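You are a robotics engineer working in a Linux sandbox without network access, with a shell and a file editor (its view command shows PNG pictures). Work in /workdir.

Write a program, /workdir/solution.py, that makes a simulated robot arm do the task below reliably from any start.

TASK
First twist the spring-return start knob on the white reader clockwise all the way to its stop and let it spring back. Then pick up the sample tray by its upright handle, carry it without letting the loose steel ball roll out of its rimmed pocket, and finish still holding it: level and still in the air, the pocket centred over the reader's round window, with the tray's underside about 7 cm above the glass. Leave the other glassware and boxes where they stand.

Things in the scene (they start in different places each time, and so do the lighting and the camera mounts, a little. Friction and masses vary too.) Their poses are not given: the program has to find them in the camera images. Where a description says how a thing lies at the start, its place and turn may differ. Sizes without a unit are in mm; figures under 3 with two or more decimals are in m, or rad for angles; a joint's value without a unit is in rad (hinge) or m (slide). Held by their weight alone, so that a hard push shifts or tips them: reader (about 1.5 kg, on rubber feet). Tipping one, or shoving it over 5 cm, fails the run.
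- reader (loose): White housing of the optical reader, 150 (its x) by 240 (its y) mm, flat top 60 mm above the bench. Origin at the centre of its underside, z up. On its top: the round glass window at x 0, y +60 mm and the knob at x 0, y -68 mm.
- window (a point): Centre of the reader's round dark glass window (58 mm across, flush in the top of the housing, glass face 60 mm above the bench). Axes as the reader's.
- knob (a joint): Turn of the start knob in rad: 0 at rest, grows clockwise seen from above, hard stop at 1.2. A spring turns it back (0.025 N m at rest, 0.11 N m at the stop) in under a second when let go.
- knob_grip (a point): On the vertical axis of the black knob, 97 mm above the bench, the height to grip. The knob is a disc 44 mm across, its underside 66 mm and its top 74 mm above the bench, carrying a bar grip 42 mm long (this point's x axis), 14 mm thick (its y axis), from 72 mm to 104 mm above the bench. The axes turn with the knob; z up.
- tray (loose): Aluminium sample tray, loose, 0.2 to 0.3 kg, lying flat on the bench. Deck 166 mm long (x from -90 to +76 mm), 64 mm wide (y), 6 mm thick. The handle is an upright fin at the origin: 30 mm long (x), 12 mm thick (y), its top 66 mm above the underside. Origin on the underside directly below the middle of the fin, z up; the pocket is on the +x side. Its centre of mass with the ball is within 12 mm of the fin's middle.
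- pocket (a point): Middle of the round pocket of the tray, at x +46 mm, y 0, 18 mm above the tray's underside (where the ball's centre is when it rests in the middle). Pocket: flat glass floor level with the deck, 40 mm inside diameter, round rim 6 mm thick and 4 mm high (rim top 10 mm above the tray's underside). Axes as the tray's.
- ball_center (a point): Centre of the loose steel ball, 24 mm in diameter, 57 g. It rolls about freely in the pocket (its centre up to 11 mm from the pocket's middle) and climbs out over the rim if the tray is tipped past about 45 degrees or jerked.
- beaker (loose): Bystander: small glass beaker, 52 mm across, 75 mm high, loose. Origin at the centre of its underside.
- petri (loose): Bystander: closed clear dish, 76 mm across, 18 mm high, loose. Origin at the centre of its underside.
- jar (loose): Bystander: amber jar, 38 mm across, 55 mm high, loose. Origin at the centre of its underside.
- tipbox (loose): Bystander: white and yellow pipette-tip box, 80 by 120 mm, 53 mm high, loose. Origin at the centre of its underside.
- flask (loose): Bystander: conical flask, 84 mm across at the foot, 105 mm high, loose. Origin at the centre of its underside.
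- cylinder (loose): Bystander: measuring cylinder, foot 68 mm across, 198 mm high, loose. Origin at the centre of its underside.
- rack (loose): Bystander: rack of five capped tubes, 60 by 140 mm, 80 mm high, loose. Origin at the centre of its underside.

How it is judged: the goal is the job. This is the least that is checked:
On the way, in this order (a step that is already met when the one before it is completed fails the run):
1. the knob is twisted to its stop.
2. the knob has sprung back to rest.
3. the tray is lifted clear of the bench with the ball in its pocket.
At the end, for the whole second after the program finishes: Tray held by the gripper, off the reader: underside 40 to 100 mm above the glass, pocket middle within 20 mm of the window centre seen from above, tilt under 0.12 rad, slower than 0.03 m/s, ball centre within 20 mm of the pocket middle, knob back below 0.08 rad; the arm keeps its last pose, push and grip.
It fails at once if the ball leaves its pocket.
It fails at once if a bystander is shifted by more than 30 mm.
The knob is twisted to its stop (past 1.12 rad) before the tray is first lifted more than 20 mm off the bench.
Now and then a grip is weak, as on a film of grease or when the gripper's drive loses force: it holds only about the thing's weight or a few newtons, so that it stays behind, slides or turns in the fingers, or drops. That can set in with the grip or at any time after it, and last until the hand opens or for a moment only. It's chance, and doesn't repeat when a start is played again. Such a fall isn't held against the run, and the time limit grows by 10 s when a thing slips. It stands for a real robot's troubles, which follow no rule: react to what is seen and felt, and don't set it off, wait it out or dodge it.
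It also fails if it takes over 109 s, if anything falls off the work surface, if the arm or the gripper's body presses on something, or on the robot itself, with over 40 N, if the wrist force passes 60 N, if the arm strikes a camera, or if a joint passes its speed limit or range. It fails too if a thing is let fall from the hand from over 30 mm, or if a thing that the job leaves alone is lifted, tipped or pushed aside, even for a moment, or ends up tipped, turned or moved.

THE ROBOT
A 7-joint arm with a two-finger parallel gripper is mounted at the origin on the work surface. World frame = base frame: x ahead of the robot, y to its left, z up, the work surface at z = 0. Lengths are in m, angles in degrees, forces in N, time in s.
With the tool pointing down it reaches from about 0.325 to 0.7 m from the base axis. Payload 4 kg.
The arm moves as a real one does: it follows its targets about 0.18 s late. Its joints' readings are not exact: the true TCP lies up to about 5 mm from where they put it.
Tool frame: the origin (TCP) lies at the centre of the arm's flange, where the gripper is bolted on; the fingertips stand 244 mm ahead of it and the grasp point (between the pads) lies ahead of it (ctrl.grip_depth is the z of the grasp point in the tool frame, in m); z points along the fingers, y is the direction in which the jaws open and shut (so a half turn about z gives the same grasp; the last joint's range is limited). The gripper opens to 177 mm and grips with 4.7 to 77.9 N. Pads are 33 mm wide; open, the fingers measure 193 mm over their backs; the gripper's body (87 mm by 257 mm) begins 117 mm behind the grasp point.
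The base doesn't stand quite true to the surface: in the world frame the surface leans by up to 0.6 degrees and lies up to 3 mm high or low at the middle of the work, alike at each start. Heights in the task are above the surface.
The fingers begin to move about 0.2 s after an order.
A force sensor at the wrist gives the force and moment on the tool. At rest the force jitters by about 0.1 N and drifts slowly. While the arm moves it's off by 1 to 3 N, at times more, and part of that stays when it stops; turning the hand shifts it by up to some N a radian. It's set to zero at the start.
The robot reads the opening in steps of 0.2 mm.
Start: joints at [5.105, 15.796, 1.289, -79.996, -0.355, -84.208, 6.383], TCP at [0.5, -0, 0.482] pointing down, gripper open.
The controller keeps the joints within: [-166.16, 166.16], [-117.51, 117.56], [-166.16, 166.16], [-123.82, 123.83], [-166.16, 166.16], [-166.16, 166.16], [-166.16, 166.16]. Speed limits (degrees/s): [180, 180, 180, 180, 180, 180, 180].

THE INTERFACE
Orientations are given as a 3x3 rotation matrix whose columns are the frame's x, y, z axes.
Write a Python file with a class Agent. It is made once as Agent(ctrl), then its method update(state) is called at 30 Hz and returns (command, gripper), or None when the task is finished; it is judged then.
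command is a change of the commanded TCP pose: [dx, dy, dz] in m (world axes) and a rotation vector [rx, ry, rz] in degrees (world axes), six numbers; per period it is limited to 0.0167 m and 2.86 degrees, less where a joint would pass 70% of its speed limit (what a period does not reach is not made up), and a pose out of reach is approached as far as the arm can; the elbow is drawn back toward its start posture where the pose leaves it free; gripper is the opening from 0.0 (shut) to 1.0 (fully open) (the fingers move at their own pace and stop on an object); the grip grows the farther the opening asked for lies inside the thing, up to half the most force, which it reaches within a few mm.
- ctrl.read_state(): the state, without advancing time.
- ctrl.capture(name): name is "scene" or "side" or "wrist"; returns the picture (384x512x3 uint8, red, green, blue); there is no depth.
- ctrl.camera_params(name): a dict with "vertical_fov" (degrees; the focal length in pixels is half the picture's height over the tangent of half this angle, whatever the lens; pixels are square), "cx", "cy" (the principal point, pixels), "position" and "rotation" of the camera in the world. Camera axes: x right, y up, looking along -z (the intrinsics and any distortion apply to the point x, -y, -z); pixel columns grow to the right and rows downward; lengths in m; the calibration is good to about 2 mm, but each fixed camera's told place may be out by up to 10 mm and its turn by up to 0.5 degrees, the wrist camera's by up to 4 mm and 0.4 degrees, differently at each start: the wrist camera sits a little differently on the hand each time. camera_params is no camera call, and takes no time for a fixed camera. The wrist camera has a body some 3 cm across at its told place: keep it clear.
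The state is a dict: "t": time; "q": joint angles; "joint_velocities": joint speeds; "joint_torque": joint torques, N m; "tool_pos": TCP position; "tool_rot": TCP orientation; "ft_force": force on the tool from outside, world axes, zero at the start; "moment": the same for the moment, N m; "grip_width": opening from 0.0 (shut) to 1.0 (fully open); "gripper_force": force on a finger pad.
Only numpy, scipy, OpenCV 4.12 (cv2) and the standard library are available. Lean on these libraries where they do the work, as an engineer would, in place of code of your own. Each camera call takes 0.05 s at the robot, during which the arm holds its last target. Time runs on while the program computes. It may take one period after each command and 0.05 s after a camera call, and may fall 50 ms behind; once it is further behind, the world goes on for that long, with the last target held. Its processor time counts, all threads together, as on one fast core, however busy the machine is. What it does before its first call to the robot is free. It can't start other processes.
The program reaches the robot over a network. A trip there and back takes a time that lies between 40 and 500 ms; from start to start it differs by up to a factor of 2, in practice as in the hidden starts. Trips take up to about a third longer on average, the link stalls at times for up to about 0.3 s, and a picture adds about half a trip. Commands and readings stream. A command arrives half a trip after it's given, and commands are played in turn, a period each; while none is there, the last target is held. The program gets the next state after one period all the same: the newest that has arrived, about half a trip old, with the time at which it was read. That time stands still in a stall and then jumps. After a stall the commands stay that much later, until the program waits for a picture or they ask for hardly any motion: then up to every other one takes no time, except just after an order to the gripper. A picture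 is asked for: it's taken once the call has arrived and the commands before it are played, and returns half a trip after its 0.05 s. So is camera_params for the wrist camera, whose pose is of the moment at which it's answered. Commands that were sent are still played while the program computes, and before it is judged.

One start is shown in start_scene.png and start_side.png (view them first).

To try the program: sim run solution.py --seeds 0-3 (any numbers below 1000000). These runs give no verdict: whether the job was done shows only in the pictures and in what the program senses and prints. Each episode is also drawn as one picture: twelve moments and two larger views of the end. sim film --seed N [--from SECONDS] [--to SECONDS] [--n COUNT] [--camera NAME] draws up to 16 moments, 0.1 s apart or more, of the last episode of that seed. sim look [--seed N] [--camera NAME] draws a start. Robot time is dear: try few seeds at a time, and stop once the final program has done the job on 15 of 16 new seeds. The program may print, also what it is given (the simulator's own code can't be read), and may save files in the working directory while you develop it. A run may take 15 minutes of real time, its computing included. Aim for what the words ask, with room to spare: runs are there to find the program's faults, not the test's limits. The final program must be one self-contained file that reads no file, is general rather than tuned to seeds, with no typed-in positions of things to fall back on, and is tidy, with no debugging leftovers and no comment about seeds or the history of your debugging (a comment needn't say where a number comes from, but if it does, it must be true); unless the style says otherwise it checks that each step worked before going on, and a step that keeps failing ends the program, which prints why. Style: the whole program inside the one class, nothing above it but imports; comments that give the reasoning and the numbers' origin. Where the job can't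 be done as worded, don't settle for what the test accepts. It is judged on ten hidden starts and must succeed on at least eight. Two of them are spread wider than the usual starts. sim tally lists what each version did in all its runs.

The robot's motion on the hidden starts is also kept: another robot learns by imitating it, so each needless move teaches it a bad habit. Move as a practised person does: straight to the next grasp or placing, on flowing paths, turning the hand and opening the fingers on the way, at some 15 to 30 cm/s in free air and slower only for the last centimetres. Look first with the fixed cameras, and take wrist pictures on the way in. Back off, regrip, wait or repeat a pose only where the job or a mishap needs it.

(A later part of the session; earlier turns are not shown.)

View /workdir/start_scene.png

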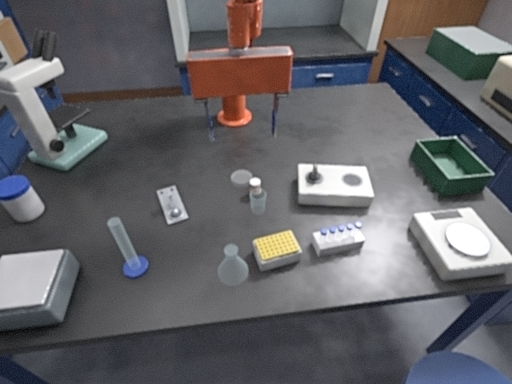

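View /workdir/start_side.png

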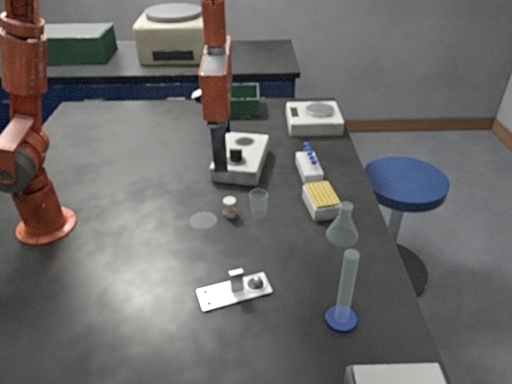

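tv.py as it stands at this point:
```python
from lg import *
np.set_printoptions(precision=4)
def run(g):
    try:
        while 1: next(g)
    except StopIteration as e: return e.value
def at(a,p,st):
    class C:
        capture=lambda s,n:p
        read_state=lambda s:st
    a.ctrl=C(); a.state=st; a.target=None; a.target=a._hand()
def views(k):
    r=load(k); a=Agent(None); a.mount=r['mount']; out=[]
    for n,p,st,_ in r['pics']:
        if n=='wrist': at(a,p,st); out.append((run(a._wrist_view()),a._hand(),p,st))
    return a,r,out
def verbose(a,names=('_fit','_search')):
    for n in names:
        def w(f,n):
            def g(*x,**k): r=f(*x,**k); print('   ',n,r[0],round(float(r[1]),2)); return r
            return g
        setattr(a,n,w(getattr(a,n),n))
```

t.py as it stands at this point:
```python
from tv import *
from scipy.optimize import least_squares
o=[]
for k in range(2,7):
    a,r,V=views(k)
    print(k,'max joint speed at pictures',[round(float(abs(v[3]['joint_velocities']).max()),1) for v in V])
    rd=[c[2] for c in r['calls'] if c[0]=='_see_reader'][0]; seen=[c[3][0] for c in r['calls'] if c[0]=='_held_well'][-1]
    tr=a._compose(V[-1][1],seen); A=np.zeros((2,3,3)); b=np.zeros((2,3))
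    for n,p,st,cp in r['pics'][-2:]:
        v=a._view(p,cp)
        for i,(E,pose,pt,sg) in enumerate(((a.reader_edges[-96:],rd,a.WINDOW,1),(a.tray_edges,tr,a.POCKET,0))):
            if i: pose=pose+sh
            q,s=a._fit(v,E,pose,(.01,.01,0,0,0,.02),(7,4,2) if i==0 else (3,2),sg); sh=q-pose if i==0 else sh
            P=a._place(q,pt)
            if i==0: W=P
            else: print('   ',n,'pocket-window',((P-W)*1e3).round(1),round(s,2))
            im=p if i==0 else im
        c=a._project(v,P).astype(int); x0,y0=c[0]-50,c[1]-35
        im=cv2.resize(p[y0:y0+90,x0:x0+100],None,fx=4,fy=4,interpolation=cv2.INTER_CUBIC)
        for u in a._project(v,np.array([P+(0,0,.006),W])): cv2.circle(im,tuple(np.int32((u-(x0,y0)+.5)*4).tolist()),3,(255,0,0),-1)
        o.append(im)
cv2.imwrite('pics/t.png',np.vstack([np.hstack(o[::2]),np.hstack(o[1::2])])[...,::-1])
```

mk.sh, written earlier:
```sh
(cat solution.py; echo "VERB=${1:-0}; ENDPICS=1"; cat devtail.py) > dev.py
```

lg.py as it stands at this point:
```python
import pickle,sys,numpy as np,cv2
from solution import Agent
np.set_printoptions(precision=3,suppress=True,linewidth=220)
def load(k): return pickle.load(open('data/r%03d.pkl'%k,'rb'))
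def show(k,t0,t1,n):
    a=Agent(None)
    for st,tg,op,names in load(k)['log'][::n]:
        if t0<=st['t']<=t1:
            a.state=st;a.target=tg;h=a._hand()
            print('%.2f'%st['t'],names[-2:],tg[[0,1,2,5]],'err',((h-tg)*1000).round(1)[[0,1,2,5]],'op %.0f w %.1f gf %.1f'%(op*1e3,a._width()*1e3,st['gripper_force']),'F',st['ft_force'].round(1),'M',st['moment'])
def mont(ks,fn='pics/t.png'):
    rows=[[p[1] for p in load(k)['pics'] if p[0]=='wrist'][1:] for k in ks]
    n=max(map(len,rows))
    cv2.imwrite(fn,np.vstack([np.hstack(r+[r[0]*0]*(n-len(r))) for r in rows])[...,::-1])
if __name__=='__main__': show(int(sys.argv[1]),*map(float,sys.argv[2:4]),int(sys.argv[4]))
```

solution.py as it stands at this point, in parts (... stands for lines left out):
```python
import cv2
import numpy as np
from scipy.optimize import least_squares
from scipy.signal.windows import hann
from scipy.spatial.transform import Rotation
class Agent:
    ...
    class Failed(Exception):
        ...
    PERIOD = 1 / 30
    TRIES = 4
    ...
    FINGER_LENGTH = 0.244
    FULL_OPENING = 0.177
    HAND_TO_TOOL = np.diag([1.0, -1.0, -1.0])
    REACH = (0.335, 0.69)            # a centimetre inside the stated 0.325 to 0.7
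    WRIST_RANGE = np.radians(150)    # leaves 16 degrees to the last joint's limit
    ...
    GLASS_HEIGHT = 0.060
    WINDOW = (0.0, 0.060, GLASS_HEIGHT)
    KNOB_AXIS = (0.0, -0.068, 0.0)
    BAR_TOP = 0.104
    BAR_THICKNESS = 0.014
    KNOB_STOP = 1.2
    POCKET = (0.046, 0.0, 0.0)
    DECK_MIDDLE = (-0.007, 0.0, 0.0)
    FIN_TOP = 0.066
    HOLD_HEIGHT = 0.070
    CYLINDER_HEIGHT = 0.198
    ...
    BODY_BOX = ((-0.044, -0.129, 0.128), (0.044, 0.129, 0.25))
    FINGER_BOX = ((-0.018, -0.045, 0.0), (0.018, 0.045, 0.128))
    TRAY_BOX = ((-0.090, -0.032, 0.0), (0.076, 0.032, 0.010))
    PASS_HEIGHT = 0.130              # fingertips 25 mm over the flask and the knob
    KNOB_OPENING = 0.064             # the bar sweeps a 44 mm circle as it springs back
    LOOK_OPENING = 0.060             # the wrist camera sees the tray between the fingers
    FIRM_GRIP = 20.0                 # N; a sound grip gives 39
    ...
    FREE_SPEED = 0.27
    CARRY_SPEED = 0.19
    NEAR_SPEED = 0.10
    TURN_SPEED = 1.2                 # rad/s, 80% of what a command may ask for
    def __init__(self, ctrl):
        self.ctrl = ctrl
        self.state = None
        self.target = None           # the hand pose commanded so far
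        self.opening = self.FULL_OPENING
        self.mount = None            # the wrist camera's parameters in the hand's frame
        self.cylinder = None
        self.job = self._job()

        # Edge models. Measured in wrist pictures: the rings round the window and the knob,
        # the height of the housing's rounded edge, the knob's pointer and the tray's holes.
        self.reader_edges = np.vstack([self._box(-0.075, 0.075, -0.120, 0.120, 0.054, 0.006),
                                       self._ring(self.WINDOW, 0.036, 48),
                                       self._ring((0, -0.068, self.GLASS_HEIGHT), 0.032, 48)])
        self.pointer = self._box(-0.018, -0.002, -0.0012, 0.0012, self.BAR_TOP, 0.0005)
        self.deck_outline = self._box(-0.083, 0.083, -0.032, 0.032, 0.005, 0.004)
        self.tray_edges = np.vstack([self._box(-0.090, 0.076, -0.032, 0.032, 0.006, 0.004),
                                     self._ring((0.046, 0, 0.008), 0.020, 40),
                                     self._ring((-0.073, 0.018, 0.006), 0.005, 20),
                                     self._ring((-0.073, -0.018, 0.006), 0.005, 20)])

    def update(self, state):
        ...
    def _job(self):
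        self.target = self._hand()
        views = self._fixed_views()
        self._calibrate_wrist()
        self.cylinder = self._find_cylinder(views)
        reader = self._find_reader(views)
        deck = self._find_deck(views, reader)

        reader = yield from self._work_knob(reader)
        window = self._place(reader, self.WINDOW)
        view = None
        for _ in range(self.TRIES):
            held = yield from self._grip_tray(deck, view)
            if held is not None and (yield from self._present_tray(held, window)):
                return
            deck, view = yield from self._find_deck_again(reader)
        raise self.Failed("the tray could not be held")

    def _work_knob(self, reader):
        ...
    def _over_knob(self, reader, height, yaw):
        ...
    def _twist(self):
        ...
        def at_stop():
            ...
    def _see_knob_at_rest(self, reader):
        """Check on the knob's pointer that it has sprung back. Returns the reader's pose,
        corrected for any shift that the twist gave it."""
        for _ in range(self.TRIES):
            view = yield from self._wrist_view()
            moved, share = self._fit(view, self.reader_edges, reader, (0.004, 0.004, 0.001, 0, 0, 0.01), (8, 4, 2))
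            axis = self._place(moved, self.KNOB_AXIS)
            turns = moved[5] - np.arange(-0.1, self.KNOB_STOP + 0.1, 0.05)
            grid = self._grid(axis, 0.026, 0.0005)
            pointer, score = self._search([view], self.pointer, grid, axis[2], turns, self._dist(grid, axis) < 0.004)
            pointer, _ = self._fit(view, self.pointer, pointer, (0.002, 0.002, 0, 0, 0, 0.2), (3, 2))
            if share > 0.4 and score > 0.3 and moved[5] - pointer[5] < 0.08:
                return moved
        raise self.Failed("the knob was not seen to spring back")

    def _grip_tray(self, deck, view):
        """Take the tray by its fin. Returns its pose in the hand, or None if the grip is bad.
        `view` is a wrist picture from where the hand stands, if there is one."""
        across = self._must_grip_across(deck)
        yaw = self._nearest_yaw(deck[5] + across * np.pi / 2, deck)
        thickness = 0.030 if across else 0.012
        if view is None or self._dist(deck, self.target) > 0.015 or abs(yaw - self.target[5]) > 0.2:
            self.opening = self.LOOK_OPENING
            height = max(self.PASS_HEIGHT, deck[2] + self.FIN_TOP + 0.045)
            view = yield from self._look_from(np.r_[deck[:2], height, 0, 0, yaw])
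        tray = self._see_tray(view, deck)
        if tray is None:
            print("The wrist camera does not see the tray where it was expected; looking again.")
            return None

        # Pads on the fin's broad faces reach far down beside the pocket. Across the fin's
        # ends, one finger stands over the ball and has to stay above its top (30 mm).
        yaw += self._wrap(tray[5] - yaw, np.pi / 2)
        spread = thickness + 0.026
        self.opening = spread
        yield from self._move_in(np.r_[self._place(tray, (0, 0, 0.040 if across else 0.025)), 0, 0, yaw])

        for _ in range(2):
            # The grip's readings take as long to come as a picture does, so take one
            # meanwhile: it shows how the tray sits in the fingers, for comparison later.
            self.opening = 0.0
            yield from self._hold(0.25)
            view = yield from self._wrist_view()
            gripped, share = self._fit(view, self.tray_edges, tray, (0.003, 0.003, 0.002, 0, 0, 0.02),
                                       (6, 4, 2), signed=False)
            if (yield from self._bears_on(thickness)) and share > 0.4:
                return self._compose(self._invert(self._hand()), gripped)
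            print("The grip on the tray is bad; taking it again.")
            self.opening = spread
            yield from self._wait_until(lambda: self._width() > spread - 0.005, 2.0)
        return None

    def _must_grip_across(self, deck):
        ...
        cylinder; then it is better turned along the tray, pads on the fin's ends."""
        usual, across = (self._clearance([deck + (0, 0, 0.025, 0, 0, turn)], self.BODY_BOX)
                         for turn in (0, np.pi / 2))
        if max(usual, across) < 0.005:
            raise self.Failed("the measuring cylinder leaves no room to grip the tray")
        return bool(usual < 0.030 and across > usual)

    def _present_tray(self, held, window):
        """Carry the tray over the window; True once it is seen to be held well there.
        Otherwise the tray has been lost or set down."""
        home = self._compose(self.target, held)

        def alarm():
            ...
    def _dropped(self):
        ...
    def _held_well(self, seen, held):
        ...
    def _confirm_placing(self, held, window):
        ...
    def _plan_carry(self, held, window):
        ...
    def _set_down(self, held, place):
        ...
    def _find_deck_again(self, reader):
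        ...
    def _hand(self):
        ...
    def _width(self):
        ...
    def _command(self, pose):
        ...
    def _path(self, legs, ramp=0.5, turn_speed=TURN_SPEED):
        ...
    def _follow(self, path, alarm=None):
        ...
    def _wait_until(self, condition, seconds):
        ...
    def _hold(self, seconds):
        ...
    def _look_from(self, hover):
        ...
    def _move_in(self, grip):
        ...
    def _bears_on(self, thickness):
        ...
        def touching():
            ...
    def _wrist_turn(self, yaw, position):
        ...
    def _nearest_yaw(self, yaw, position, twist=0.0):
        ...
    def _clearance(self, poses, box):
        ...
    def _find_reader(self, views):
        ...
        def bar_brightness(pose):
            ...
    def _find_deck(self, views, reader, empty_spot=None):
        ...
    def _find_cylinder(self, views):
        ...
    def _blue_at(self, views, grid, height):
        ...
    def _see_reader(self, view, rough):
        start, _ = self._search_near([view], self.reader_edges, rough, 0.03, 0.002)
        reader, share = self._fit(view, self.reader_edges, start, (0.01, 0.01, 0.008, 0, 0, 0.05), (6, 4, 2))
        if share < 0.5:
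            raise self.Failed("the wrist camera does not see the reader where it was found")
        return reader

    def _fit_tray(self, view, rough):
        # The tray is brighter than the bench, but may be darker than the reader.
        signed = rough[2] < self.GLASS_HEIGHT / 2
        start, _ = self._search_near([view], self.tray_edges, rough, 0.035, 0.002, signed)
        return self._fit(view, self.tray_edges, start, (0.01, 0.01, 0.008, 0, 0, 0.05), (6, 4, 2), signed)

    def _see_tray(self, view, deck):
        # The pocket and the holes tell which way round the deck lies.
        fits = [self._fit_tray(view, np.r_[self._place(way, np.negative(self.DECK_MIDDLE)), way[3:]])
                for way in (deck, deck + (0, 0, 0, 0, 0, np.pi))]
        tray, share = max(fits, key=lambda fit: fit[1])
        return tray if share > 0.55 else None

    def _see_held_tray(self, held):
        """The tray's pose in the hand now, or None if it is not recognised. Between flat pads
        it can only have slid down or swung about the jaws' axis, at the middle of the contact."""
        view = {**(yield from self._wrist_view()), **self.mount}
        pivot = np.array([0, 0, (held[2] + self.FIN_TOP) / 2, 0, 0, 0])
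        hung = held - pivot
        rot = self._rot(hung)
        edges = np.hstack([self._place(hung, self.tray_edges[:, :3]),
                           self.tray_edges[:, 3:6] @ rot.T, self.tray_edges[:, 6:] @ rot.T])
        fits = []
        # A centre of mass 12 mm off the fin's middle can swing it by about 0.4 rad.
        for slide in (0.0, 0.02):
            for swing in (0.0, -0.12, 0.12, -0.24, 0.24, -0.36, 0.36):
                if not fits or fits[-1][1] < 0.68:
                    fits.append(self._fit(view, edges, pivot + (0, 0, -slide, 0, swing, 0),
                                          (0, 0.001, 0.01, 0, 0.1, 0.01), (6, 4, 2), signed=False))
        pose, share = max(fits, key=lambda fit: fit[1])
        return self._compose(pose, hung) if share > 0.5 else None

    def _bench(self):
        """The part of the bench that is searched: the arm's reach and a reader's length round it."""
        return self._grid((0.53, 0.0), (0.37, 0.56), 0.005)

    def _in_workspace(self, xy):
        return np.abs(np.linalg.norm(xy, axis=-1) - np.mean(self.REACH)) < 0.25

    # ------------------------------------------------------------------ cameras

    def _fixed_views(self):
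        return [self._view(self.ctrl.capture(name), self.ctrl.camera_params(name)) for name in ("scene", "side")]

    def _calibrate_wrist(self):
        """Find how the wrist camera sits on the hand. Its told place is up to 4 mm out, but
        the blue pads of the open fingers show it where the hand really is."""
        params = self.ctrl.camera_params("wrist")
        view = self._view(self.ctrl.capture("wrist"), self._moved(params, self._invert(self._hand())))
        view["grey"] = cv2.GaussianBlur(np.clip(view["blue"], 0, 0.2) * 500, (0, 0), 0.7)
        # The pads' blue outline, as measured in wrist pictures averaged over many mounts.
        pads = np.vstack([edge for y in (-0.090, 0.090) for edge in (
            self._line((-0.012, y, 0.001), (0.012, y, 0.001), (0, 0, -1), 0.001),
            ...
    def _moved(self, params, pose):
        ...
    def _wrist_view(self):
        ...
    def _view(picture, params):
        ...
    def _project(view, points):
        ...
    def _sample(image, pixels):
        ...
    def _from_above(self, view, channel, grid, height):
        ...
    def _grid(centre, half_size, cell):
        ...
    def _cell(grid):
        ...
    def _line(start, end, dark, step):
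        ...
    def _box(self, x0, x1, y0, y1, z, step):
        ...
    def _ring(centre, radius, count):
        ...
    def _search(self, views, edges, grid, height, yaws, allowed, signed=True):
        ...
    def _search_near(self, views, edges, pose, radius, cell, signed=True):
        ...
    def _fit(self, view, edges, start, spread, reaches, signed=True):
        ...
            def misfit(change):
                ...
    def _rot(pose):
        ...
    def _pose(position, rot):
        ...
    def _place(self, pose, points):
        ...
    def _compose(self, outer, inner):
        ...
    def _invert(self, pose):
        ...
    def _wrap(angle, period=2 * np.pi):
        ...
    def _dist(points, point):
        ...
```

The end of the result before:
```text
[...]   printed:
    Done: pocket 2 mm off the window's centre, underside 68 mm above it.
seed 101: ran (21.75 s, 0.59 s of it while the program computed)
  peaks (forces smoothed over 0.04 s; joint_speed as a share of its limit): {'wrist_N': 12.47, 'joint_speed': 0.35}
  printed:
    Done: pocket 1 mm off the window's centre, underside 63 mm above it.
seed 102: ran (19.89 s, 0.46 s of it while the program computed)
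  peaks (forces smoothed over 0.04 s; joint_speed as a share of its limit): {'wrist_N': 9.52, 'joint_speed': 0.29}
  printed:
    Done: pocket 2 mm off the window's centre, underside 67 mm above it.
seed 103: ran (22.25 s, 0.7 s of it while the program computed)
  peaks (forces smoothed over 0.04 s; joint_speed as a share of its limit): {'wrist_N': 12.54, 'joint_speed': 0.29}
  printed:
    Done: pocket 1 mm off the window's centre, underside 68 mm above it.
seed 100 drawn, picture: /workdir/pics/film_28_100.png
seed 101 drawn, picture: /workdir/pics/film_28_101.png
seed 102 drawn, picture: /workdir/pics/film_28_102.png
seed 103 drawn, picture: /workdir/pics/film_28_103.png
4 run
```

```bash
cd /workdir; cat > ends.py <<'E'
import cv2,sys,glob,numpy as np
o=[]
for s in sys.argv[1:]:
    im=cv2.imread(sorted(glob.glob(f'pics/film_*_{s}.png'),key=lambda f:int(f.split('_')[1]))[-1])
    r=np.hstack([np.vstack([im[:225,:300],im[450:675,900:]]),im[675:]]); cv2.putText(r,s,(310,60),0,1,(0,255,255),2); o.append(r)
cv2.imwrite('pics/t.png',np.vstack(o))
E
python3 ends.py 100 101 102 103; sh mk.sh 1; sim run dev.py --seeds 101 | tail -14
```

View /workdir/pics/t.png

```text
    20.23 _fit (array([ 0.    , -0.0005,  0.0133,  0.    , -0.2709,  0.037 ]), np.float64(0.4846153846153846)) 
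    20.23 _fit (array([ 0.    ,  0.0001,  0.0206,  0.    ,  0.3815, -0.0016]), np.float64(0.5102040816326531)) 
    20.23 _fit (array([ 0.    , -0.0003,  0.0201,  0.    , -0.005 ,  0.0143]), np.float64(0.5675675675675675)) 
    20.23 _fit (array([ 0.    , -0.0003,  0.0157,  0.    , -0.0169,  0.0189]), np.float64(0.6785714285714286)) 
    20.23 _fit (array([ 0.    , -0.0017, -0.005 ,  0.    ,  0.129 ,  0.0099]), np.float64(0.6727272727272727)) 
    20.23 _fit (array([ 0.    , -0.0004,  0.0133,  0.    , -0.1277,  0.0243]), np.float64(0.512396694214876)) 
    20.23 _fit (array([ 0.    , -0.0015, -0.0068,  0.    ,  0.2065,  0.012 ]), np.float64(0.46296296296296297)) 
    20.23 _fit (array([ 0.    , -0.0005,  0.0119,  0.    , -0.1806,  0.0268]), np.float64(0.5196850393700787)) 
    20.23 _fit (array([ 0.    , -0.0011,  0.0023,  0.    ,  0.3147,  0.0035]), np.float64(0.47115384615384615)) 
    20.23 _held_well True (array([ 0.0022,  0.0005, -0.0287, -0.0006, -0.0185,  0.0153]), array([ 0.0015,  0.0007, -0.0229, -0.0007, -0.0017, -0.0036]))
    Done: pocket 1 mm off the window's centre, underside 63 mm above it.
    saved 7 t 19.8167
seed 101 drawn, picture: /workdir/pics/film_29_101.png
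1 run
```

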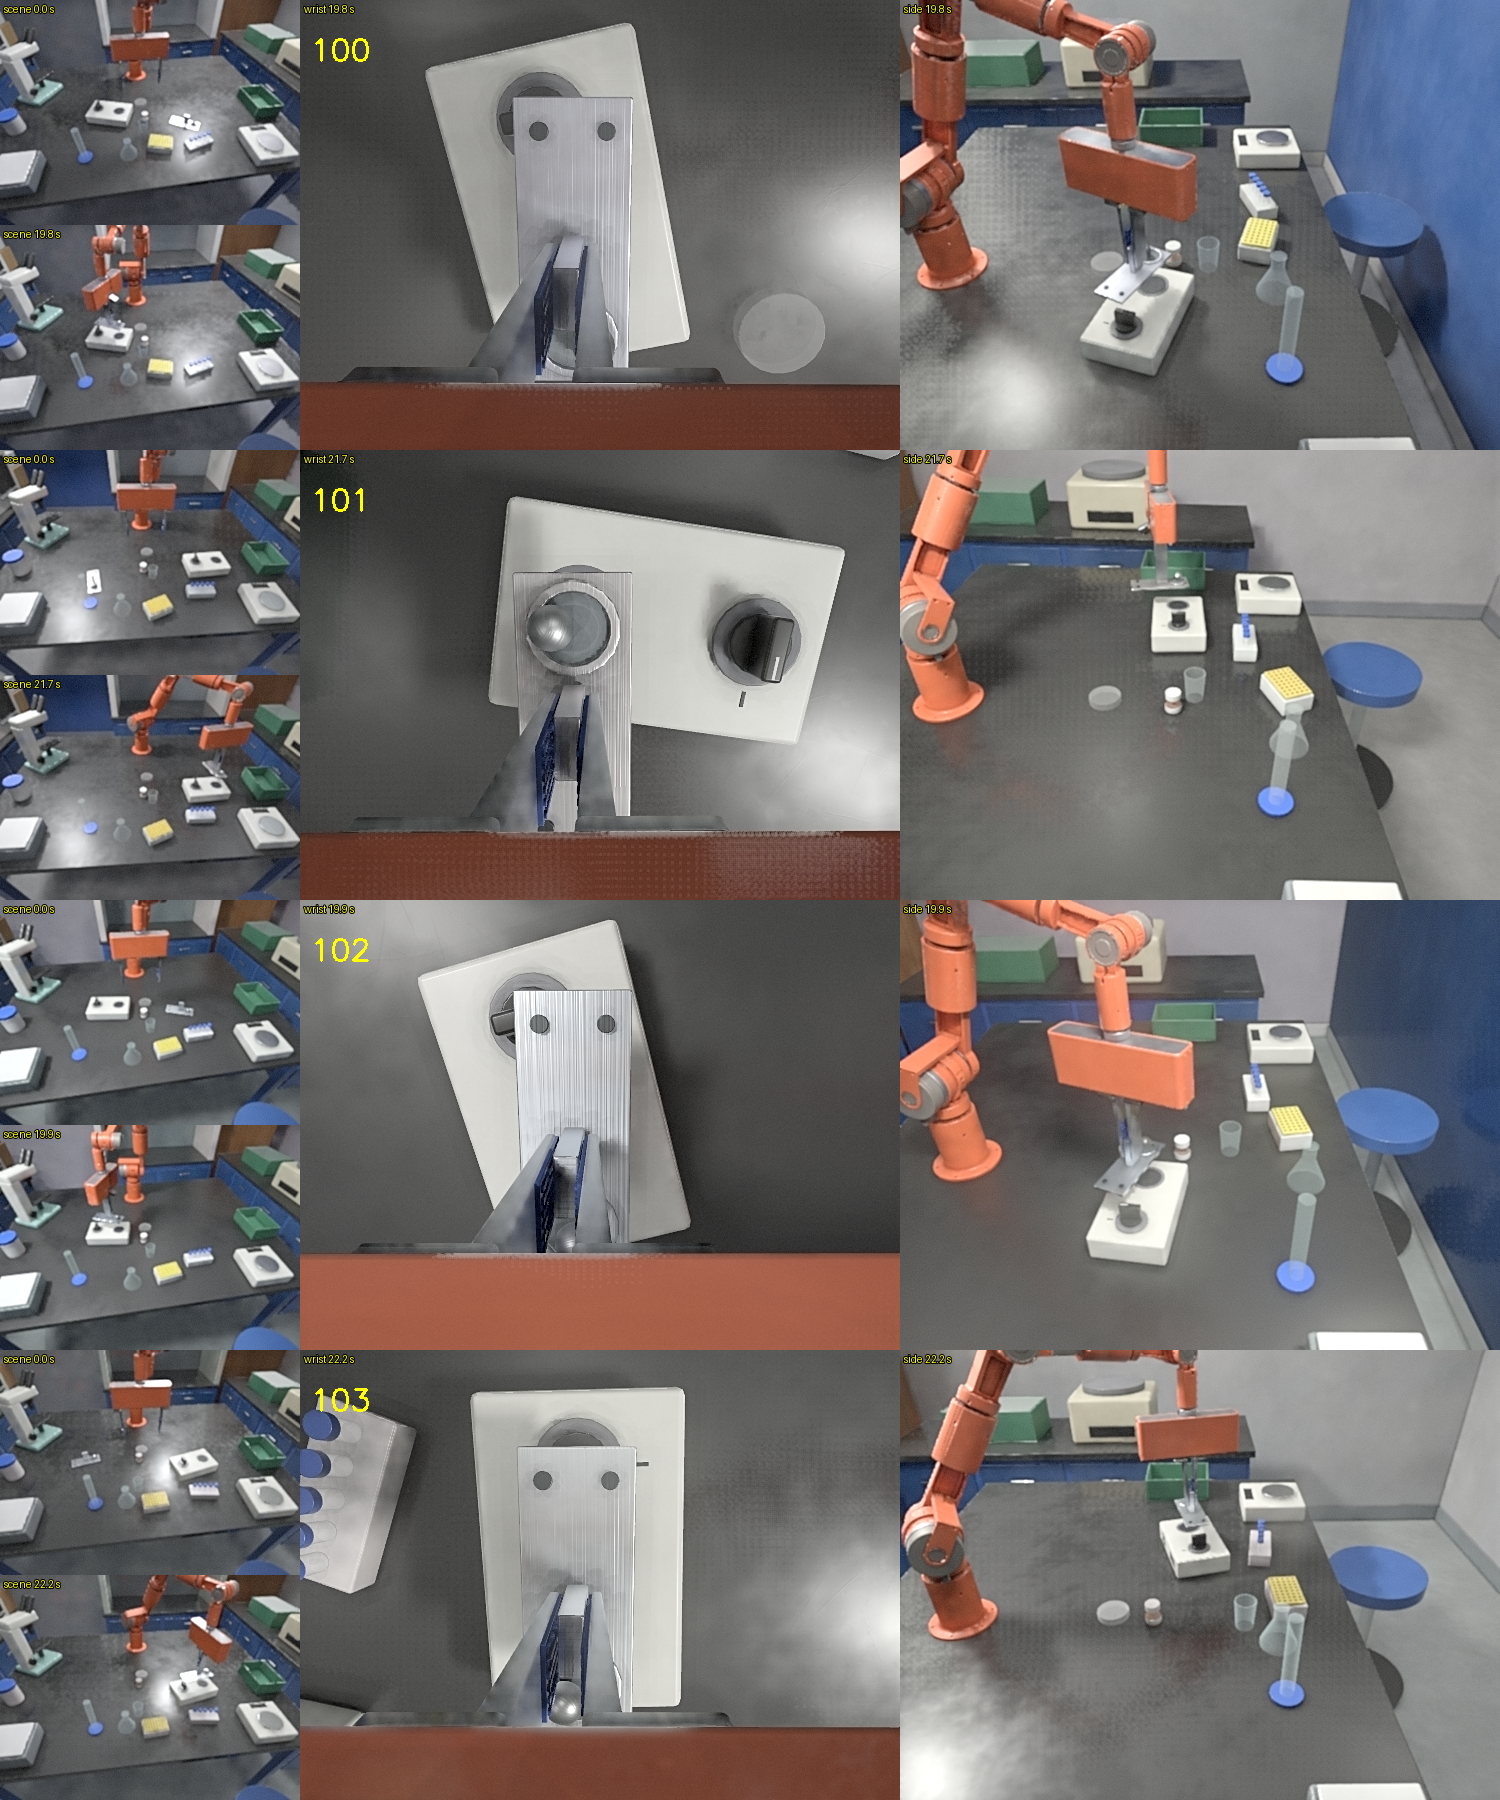

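```bash
cd /workdir; cat > t.py <<'E'
from tv import *
from scipy.spatial.transform import Rotation as Ro
import time
def detail(v):
    g=np.log(v['grey']+20); d=g-cv2.GaussianBlur(g,(0,0),3); return d/(np.abs(d)+.05)
o=[]
for k,i,j,c in ((2,-2,-1,-1),(3,-2,-1,-1),(4,-2,-1,-1),(5,4,5,0),(5,-2,-1,-1),(6,-2,-1,-1),(7,-2,-1,-1)):
    a,r,V=views(k); held=[c[3][1] for c in r['calls'] if c[0]=='_held_well'][c]
    A,B=({**V[n][0],**a.mount} for n in (i,j))
    g=a._grid((-.007,0),(.081,.030),.001).reshape(-1,2); g=g[np.hypot(g[:,0]-.046,g[:,1])>.018]
    z=np.where(np.hypot(g[:,0]-.046,g[:,1])<.027,.009,.006)
    P=a._place(held,np.c_[g,z]); u=a._project(A,P)
    ok=a._sample(cv2.erode(A['clear'],np.ones((7,7))),u[None])[0]>.99; P=P[ok]; ref=a._sample(detail(A),u[None,ok])[0]
    piv=np.array([0,0,(held[2]+.066)/2]); db=detail(B); t=time.time()
    sl=np.arange(-.004,.031,.001); sw=np.arange(-.45,.451,.015); S=np.zeros((len(sw),len(sl)))
    for n,w in enumerate(sw):
        Q=((P-piv)@Ro.from_euler('y',w).as_matrix().T+piv)[None]-sl[:,None,None]*np.array([0,0,1]); u=a._project(B,Q)
        m=a._sample(B['clear'],u); x=a._sample(db,u)*m
        S[n]=x@ref/np.sqrt((x*x).sum(1)*(ref@ref))
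    b=np.unravel_index(S.argmax(),S.shape); far=(abs(sw[:,None]-sw[b[0]])>.06)|(abs(sl-sl[b[1]])>.008)
    f=np.unravel_index((S*far).argmax(),S.shape)
    print(k,len(P),round(sw[b[0]],3),round(sl[b[1]],4),S.max().round(2),'second',S[f].round(2),round(sw[f[0]],2),round(sl[f[1]],3),round(time.time()-t,2))
    o.append(np.vstack([V[i][2][70:330,120:380],V[j][2][70:330,120:380],cv2.resize(cv2.applyColorMap(np.uint8(np.clip(S,0,1)*255),cv2.COLORMAP_JET)[...,::-1],(260,260))]))
cv2.imwrite('pics/t.png',np.hstack(o)[...,::-1])
E
python3 t.py
```

View /workdir/pics/t.png

```text
2 3377 0.0 -0.001 0.83 second 0.44 0.02 0.008 0.64
3 6303 -0.015 0.0 0.57 second 0.41 0.05 0.007 1.12
4 3493 0.015 0.0 0.7 second 0.52 0.03 0.009 0.59
5 5145 0.0 0.0 0.76 second 0.63 -0.01 0.009 0.88
5 5159 0.0 0.0 0.95 second 0.7 -0.01 0.009 0.71
6 3348 0.0 0.0 0.57 second 0.37 0.02 0.009 0.35
7 3393 0.0 -0.002 0.52 second 0.38 0.0 0.007 0.38
```

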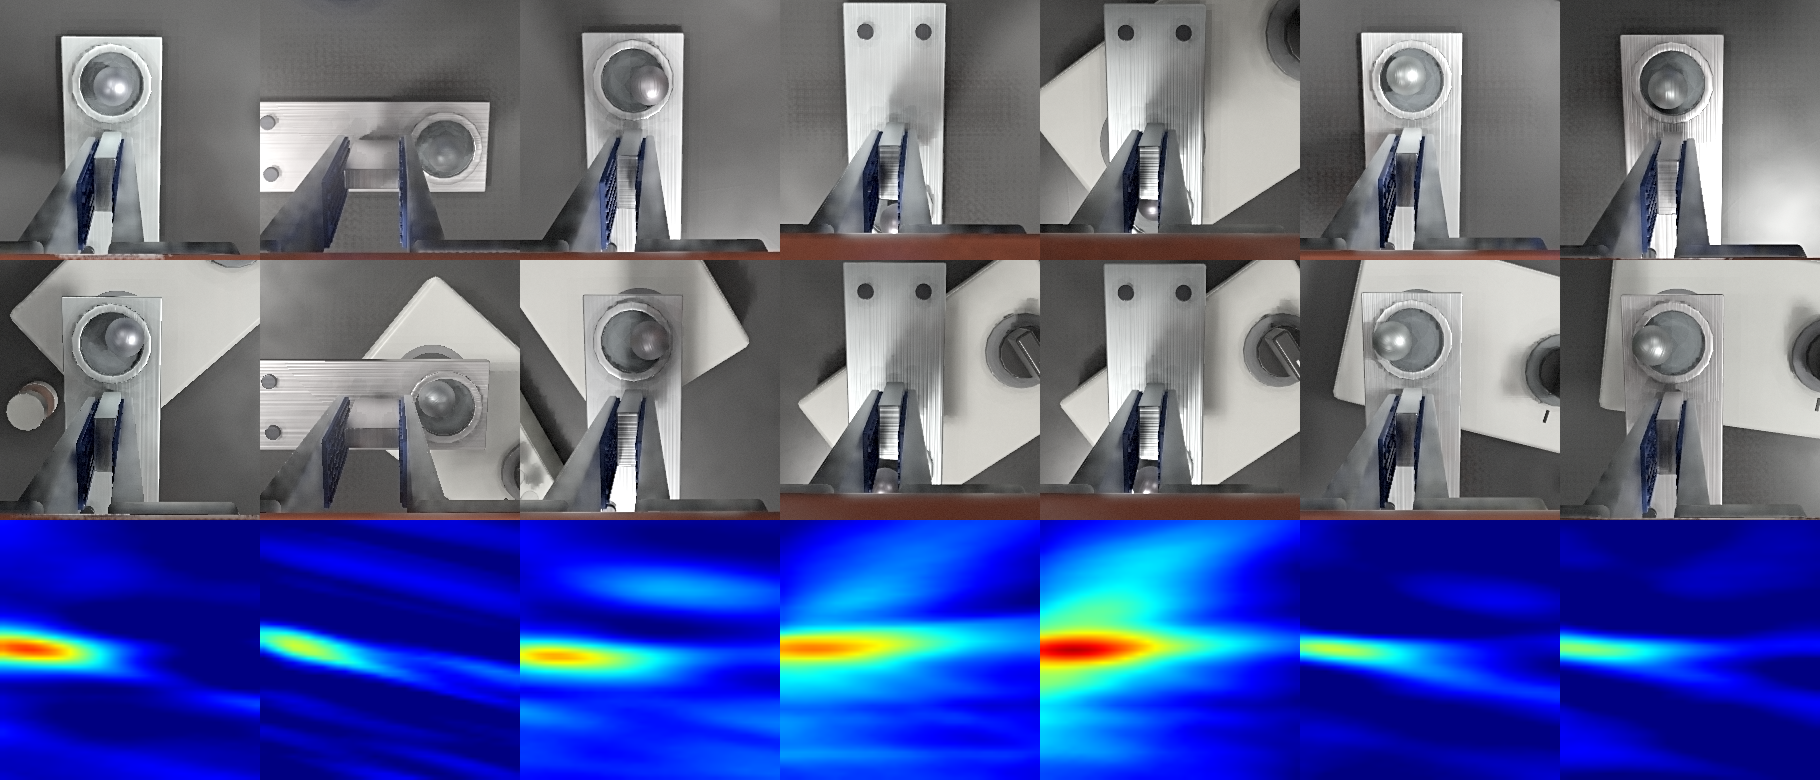

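```bash
cd /workdir; python3 - <<'E'
s=open('solution.py').read()
def between(a,b,new):
    global s
    i=s.index(a); j=s.index(b,i); s=s[:i]+new+s[j:]
def rep(a,b):
    global s
    assert s.count(a)==1,(a,s.count(a)); s=s.replace(a,b)
between('    def _see_held_tray','    def _bench','''    def _see_held_tray(self, held):
        """The tray's pose in the hand now, or None if it is not recognised. Between flat pads
        it can only have slid down or swung about the jaws' axis, so the deck as it looked at
        the grip is moved in these two ways until it matches a new picture."""
        before, now = ({**view, **self.mount} for view in (self.grip_view, (yield from self._wrist_view())))
        deck = self._grid(self.DECK_MIDDLE, (0.081, 0.030), 0.0015).reshape(-1, 2)
        deck = deck[self._dist(deck, self.POCKET) > 0.018]           # the ball rolls about
        points = self._place(held, np.c_[deck, np.full(len(deck), 0.006)])
        points = points[self._sample(cv2.erode(before["clear"], np.ones((7, 7))),
                                     self._project(before, points[None]))[0] > 0.99]
        pattern = self._sample(self._detail(before), self._project(before, points[None]))[0]
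        picture = self._detail(now)
        pivot = np.array([0, 0, (held[2] + self.FIN_TOP) / 2, 0, 0, 0])

        def best_match(slides, swings):
            moves = [pivot + (0, 0, -slide, 0, swing, 0) for slide in slides for swing in swings]
            pixels = self._project(now, np.array([self._place(move, points - pivot[:3]) for move in moves]))
            seen = self._sample(picture, pixels)
            scores = seen @ pattern / (np.linalg.norm(seen, axis=1) * np.linalg.norm(pattern) + 1e-9)
            return moves[scores.argmax()], scores.max()

        # A centre of mass 12 mm off the fin's middle can swing it by about 0.4 rad.
        move, _ = best_match(np.linspace(0, 0.035, 6), np.linspace(-0.44, 0.44, 45))
        move, score = best_match(pivot[2] - move[2] + np.linspace(-0.006, 0.006, 9),
                                 move[4] + np.linspace(-0.02, 0.02, 9))
        return self._compose(move, held - pivot) if score > 0.3 else None

    @staticmethod
    def _detail(view):
        """The picture's fine detail, which changes little with the lighting."""
        grey = np.log(view["grey"] + 20)
        detail = grey - cv2.GaussianBlur(grey, (0, 0), 3)
        return view["clear"] * detail / (np.abs(detail) + 0.05)

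''')
rep('''            view = yield from self._wrist_view()
            gripped, share = self._fit(view, self.tray_edges, tray, (0.003, 0.003, 0.002, 0, 0, 0.02),
                                       (6, 4, 2), signed=False)
''','''            self.grip_view = yield from self._wrist_view()
            gripped, share = self._fit(self.grip_view, self.tray_edges, tray, (0.003, 0.003, 0, 0, 0, 0.02),
                                       (6, 4, 2), self._on_bench(tray))
''')
rep('''    def _fit_tray(self, view, rough):
        # The tray is brighter than the bench, but may be darker than the reader.
        signed = rough[2] < self.GLASS_HEIGHT / 2
''','''    def _on_bench(self, tray):
        """Only there is the tray sure to be brighter than what it stands on."""
        return tray[2] < self.GLASS_HEIGHT / 2

    def _fit_tray(self, view, rough):
        signed = self._on_bench(rough)
''')
rep('''        self.cylinder = None
''','''        self.cylinder = None         # where the measuring cylinder stands
        self.grip_view = None        # the wrist picture taken as the tray was gripped
''')
rep("the arm's reach and a reader's length round it.","the arm's reach in front of it, with a margin.")
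open('solution.py','w').write(s)
E
cat > t.py <<'E'
from tv import *
import time
for k,i,j,c in ((2,-2,-1,-1),(3,-2,-1,-1),(4,-2,-1,-1),(5,4,5,0),(5,-2,-1,-1),(6,-2,-1,-1),(7,-2,-1,-1)):
    a,r,V=views(k); tr=[c[2] for c in r['calls'] if c[0]=='_see_tray'][c]
    g,q=a._fit(V[i][0],a.tray_edges,tr,(.003,.003,0,0,0,.02),(6,4,2),a._on_bench(tr)); held=a._compose(a._invert(V[i][1]),g)
    a.grip_view=V[i][0]; at(a,*V[j][2:]); t=time.time(); s=run(a._see_held_tray(held)); print(k,round(q,2),held,s-held,round(time.time()-t,2))
E
python3 t.py; sh mk.sh 0
cat dev.py - > fa.py <<'E'
Dev=Agent
class Agent(Dev):
    n=0; b=0
    def _bears_on(s,t):
        ok=yield from Dev._bears_on(s,t)
        s.b+=1
        return ok and s.b!=2
    def update(s,st):
        r=Dev.update(s,st)
        if r is None: return r
        if '_present_tray' in s.log[-1][3]:
            s.n+=1
            if 75<=s.n<77: return r[0],.0125/.177
        return r
E
sim run fa.py --seeds 101
```

```text
2 0.98 [-0.0004  0.0002 -0.0251 -0.0021 -0.0002  0.001 ] [ 0.0002  0.      0.0015 -0.     -0.005   0.    ] 0.08
3 0.67 [-0.0009  0.0003 -0.0355  0.0003  0.0002  4.7094] [ 0.0005  0.     -0.      0.01    0.      0.    ] 0.12
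4 0.88 [ 0.0008 -0.0008 -0.0257 -0.0012 -0.0011  6.2749] [-0.0009  0.     -0.     -0.0002  0.02   -0.    ] 0.06
5 1.0 [ 0.0014  0.     -0.0247 -0.0007  0.0012  3.1373] [ 0.0002  0.      0.     -0.      0.005  -0.    ] 0.08
5 0.72 [ 0.0007  0.0001 -0.0257  0.0019 -0.0007  3.1334] [0. 0. 0. 0. 0. 0.] 0.09
6 0.99 [-0.0001  0.0004 -0.0264  0.0011  0.002  -0.0046] [ 0.  0.  0. -0.  0.  0.] 0.06
7 0.85 [ 0.0015  0.0007 -0.0242 -0.0007 -0.0017 -0.0019] [ 0.  0. -0. -0.  0.  0.] 0.05
seed 101: ran (32.27 s, 1.33 s of it while the program computed)
  peaks (forces smoothed over 0.04 s; joint_speed as a share of its limit): {'wrist_N': 12.47, 'joint_speed': 0.35}
  printed:
    0.00 _find_cylinder [ 0.753  -0.2903] 
    0.00 _find_reader [0.5305 0.3585 0.     0.     0.     0.1047] 
    0.00 _find_deck [ 0.6083 -0.2967  0.      0.      0.      0.2269] 
    3.89 _see_reader [0.5309 0.3595 0.0068 0.     0.     0.0616] 
    8.84 _must_grip_across False 
    12.38 _see_tray [ 0.6112 -0.2877 -0.002   0.      0.      0.2147] 
    The grip on the tray is bad; taking it again.
    21.74 _held_well False (array([ 0.001 ,  0.0006, -0.0407, -0.0018,  0.0172, -0.0014]), array([ 0.0019,  0.0006, -0.0236, -0.0018, -0.0028, -0.0014]))
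    The tray is slipping in the fingers; setting it down to grip it again.
    25.46 _must_grip_across False 
    25.46 _see_tray [0.5255 0.418  0.0662 0.     0.     0.2114] 
    30.04 _held_well True (array([ 0.0003,  0.0002, -0.0258, -0.0006,  0.0014, -0.0016]), array([ 0.0003,  0.0002, -0.0258, -0.0006,  0.0014, -0.0016]))
    Done: pocket 0 mm off the window's centre, underside 70 mm above it.
    saved 8 t 29.6333
seed 101 drawn, picture: /workdir/pics/film_30_101.png
1 run
```

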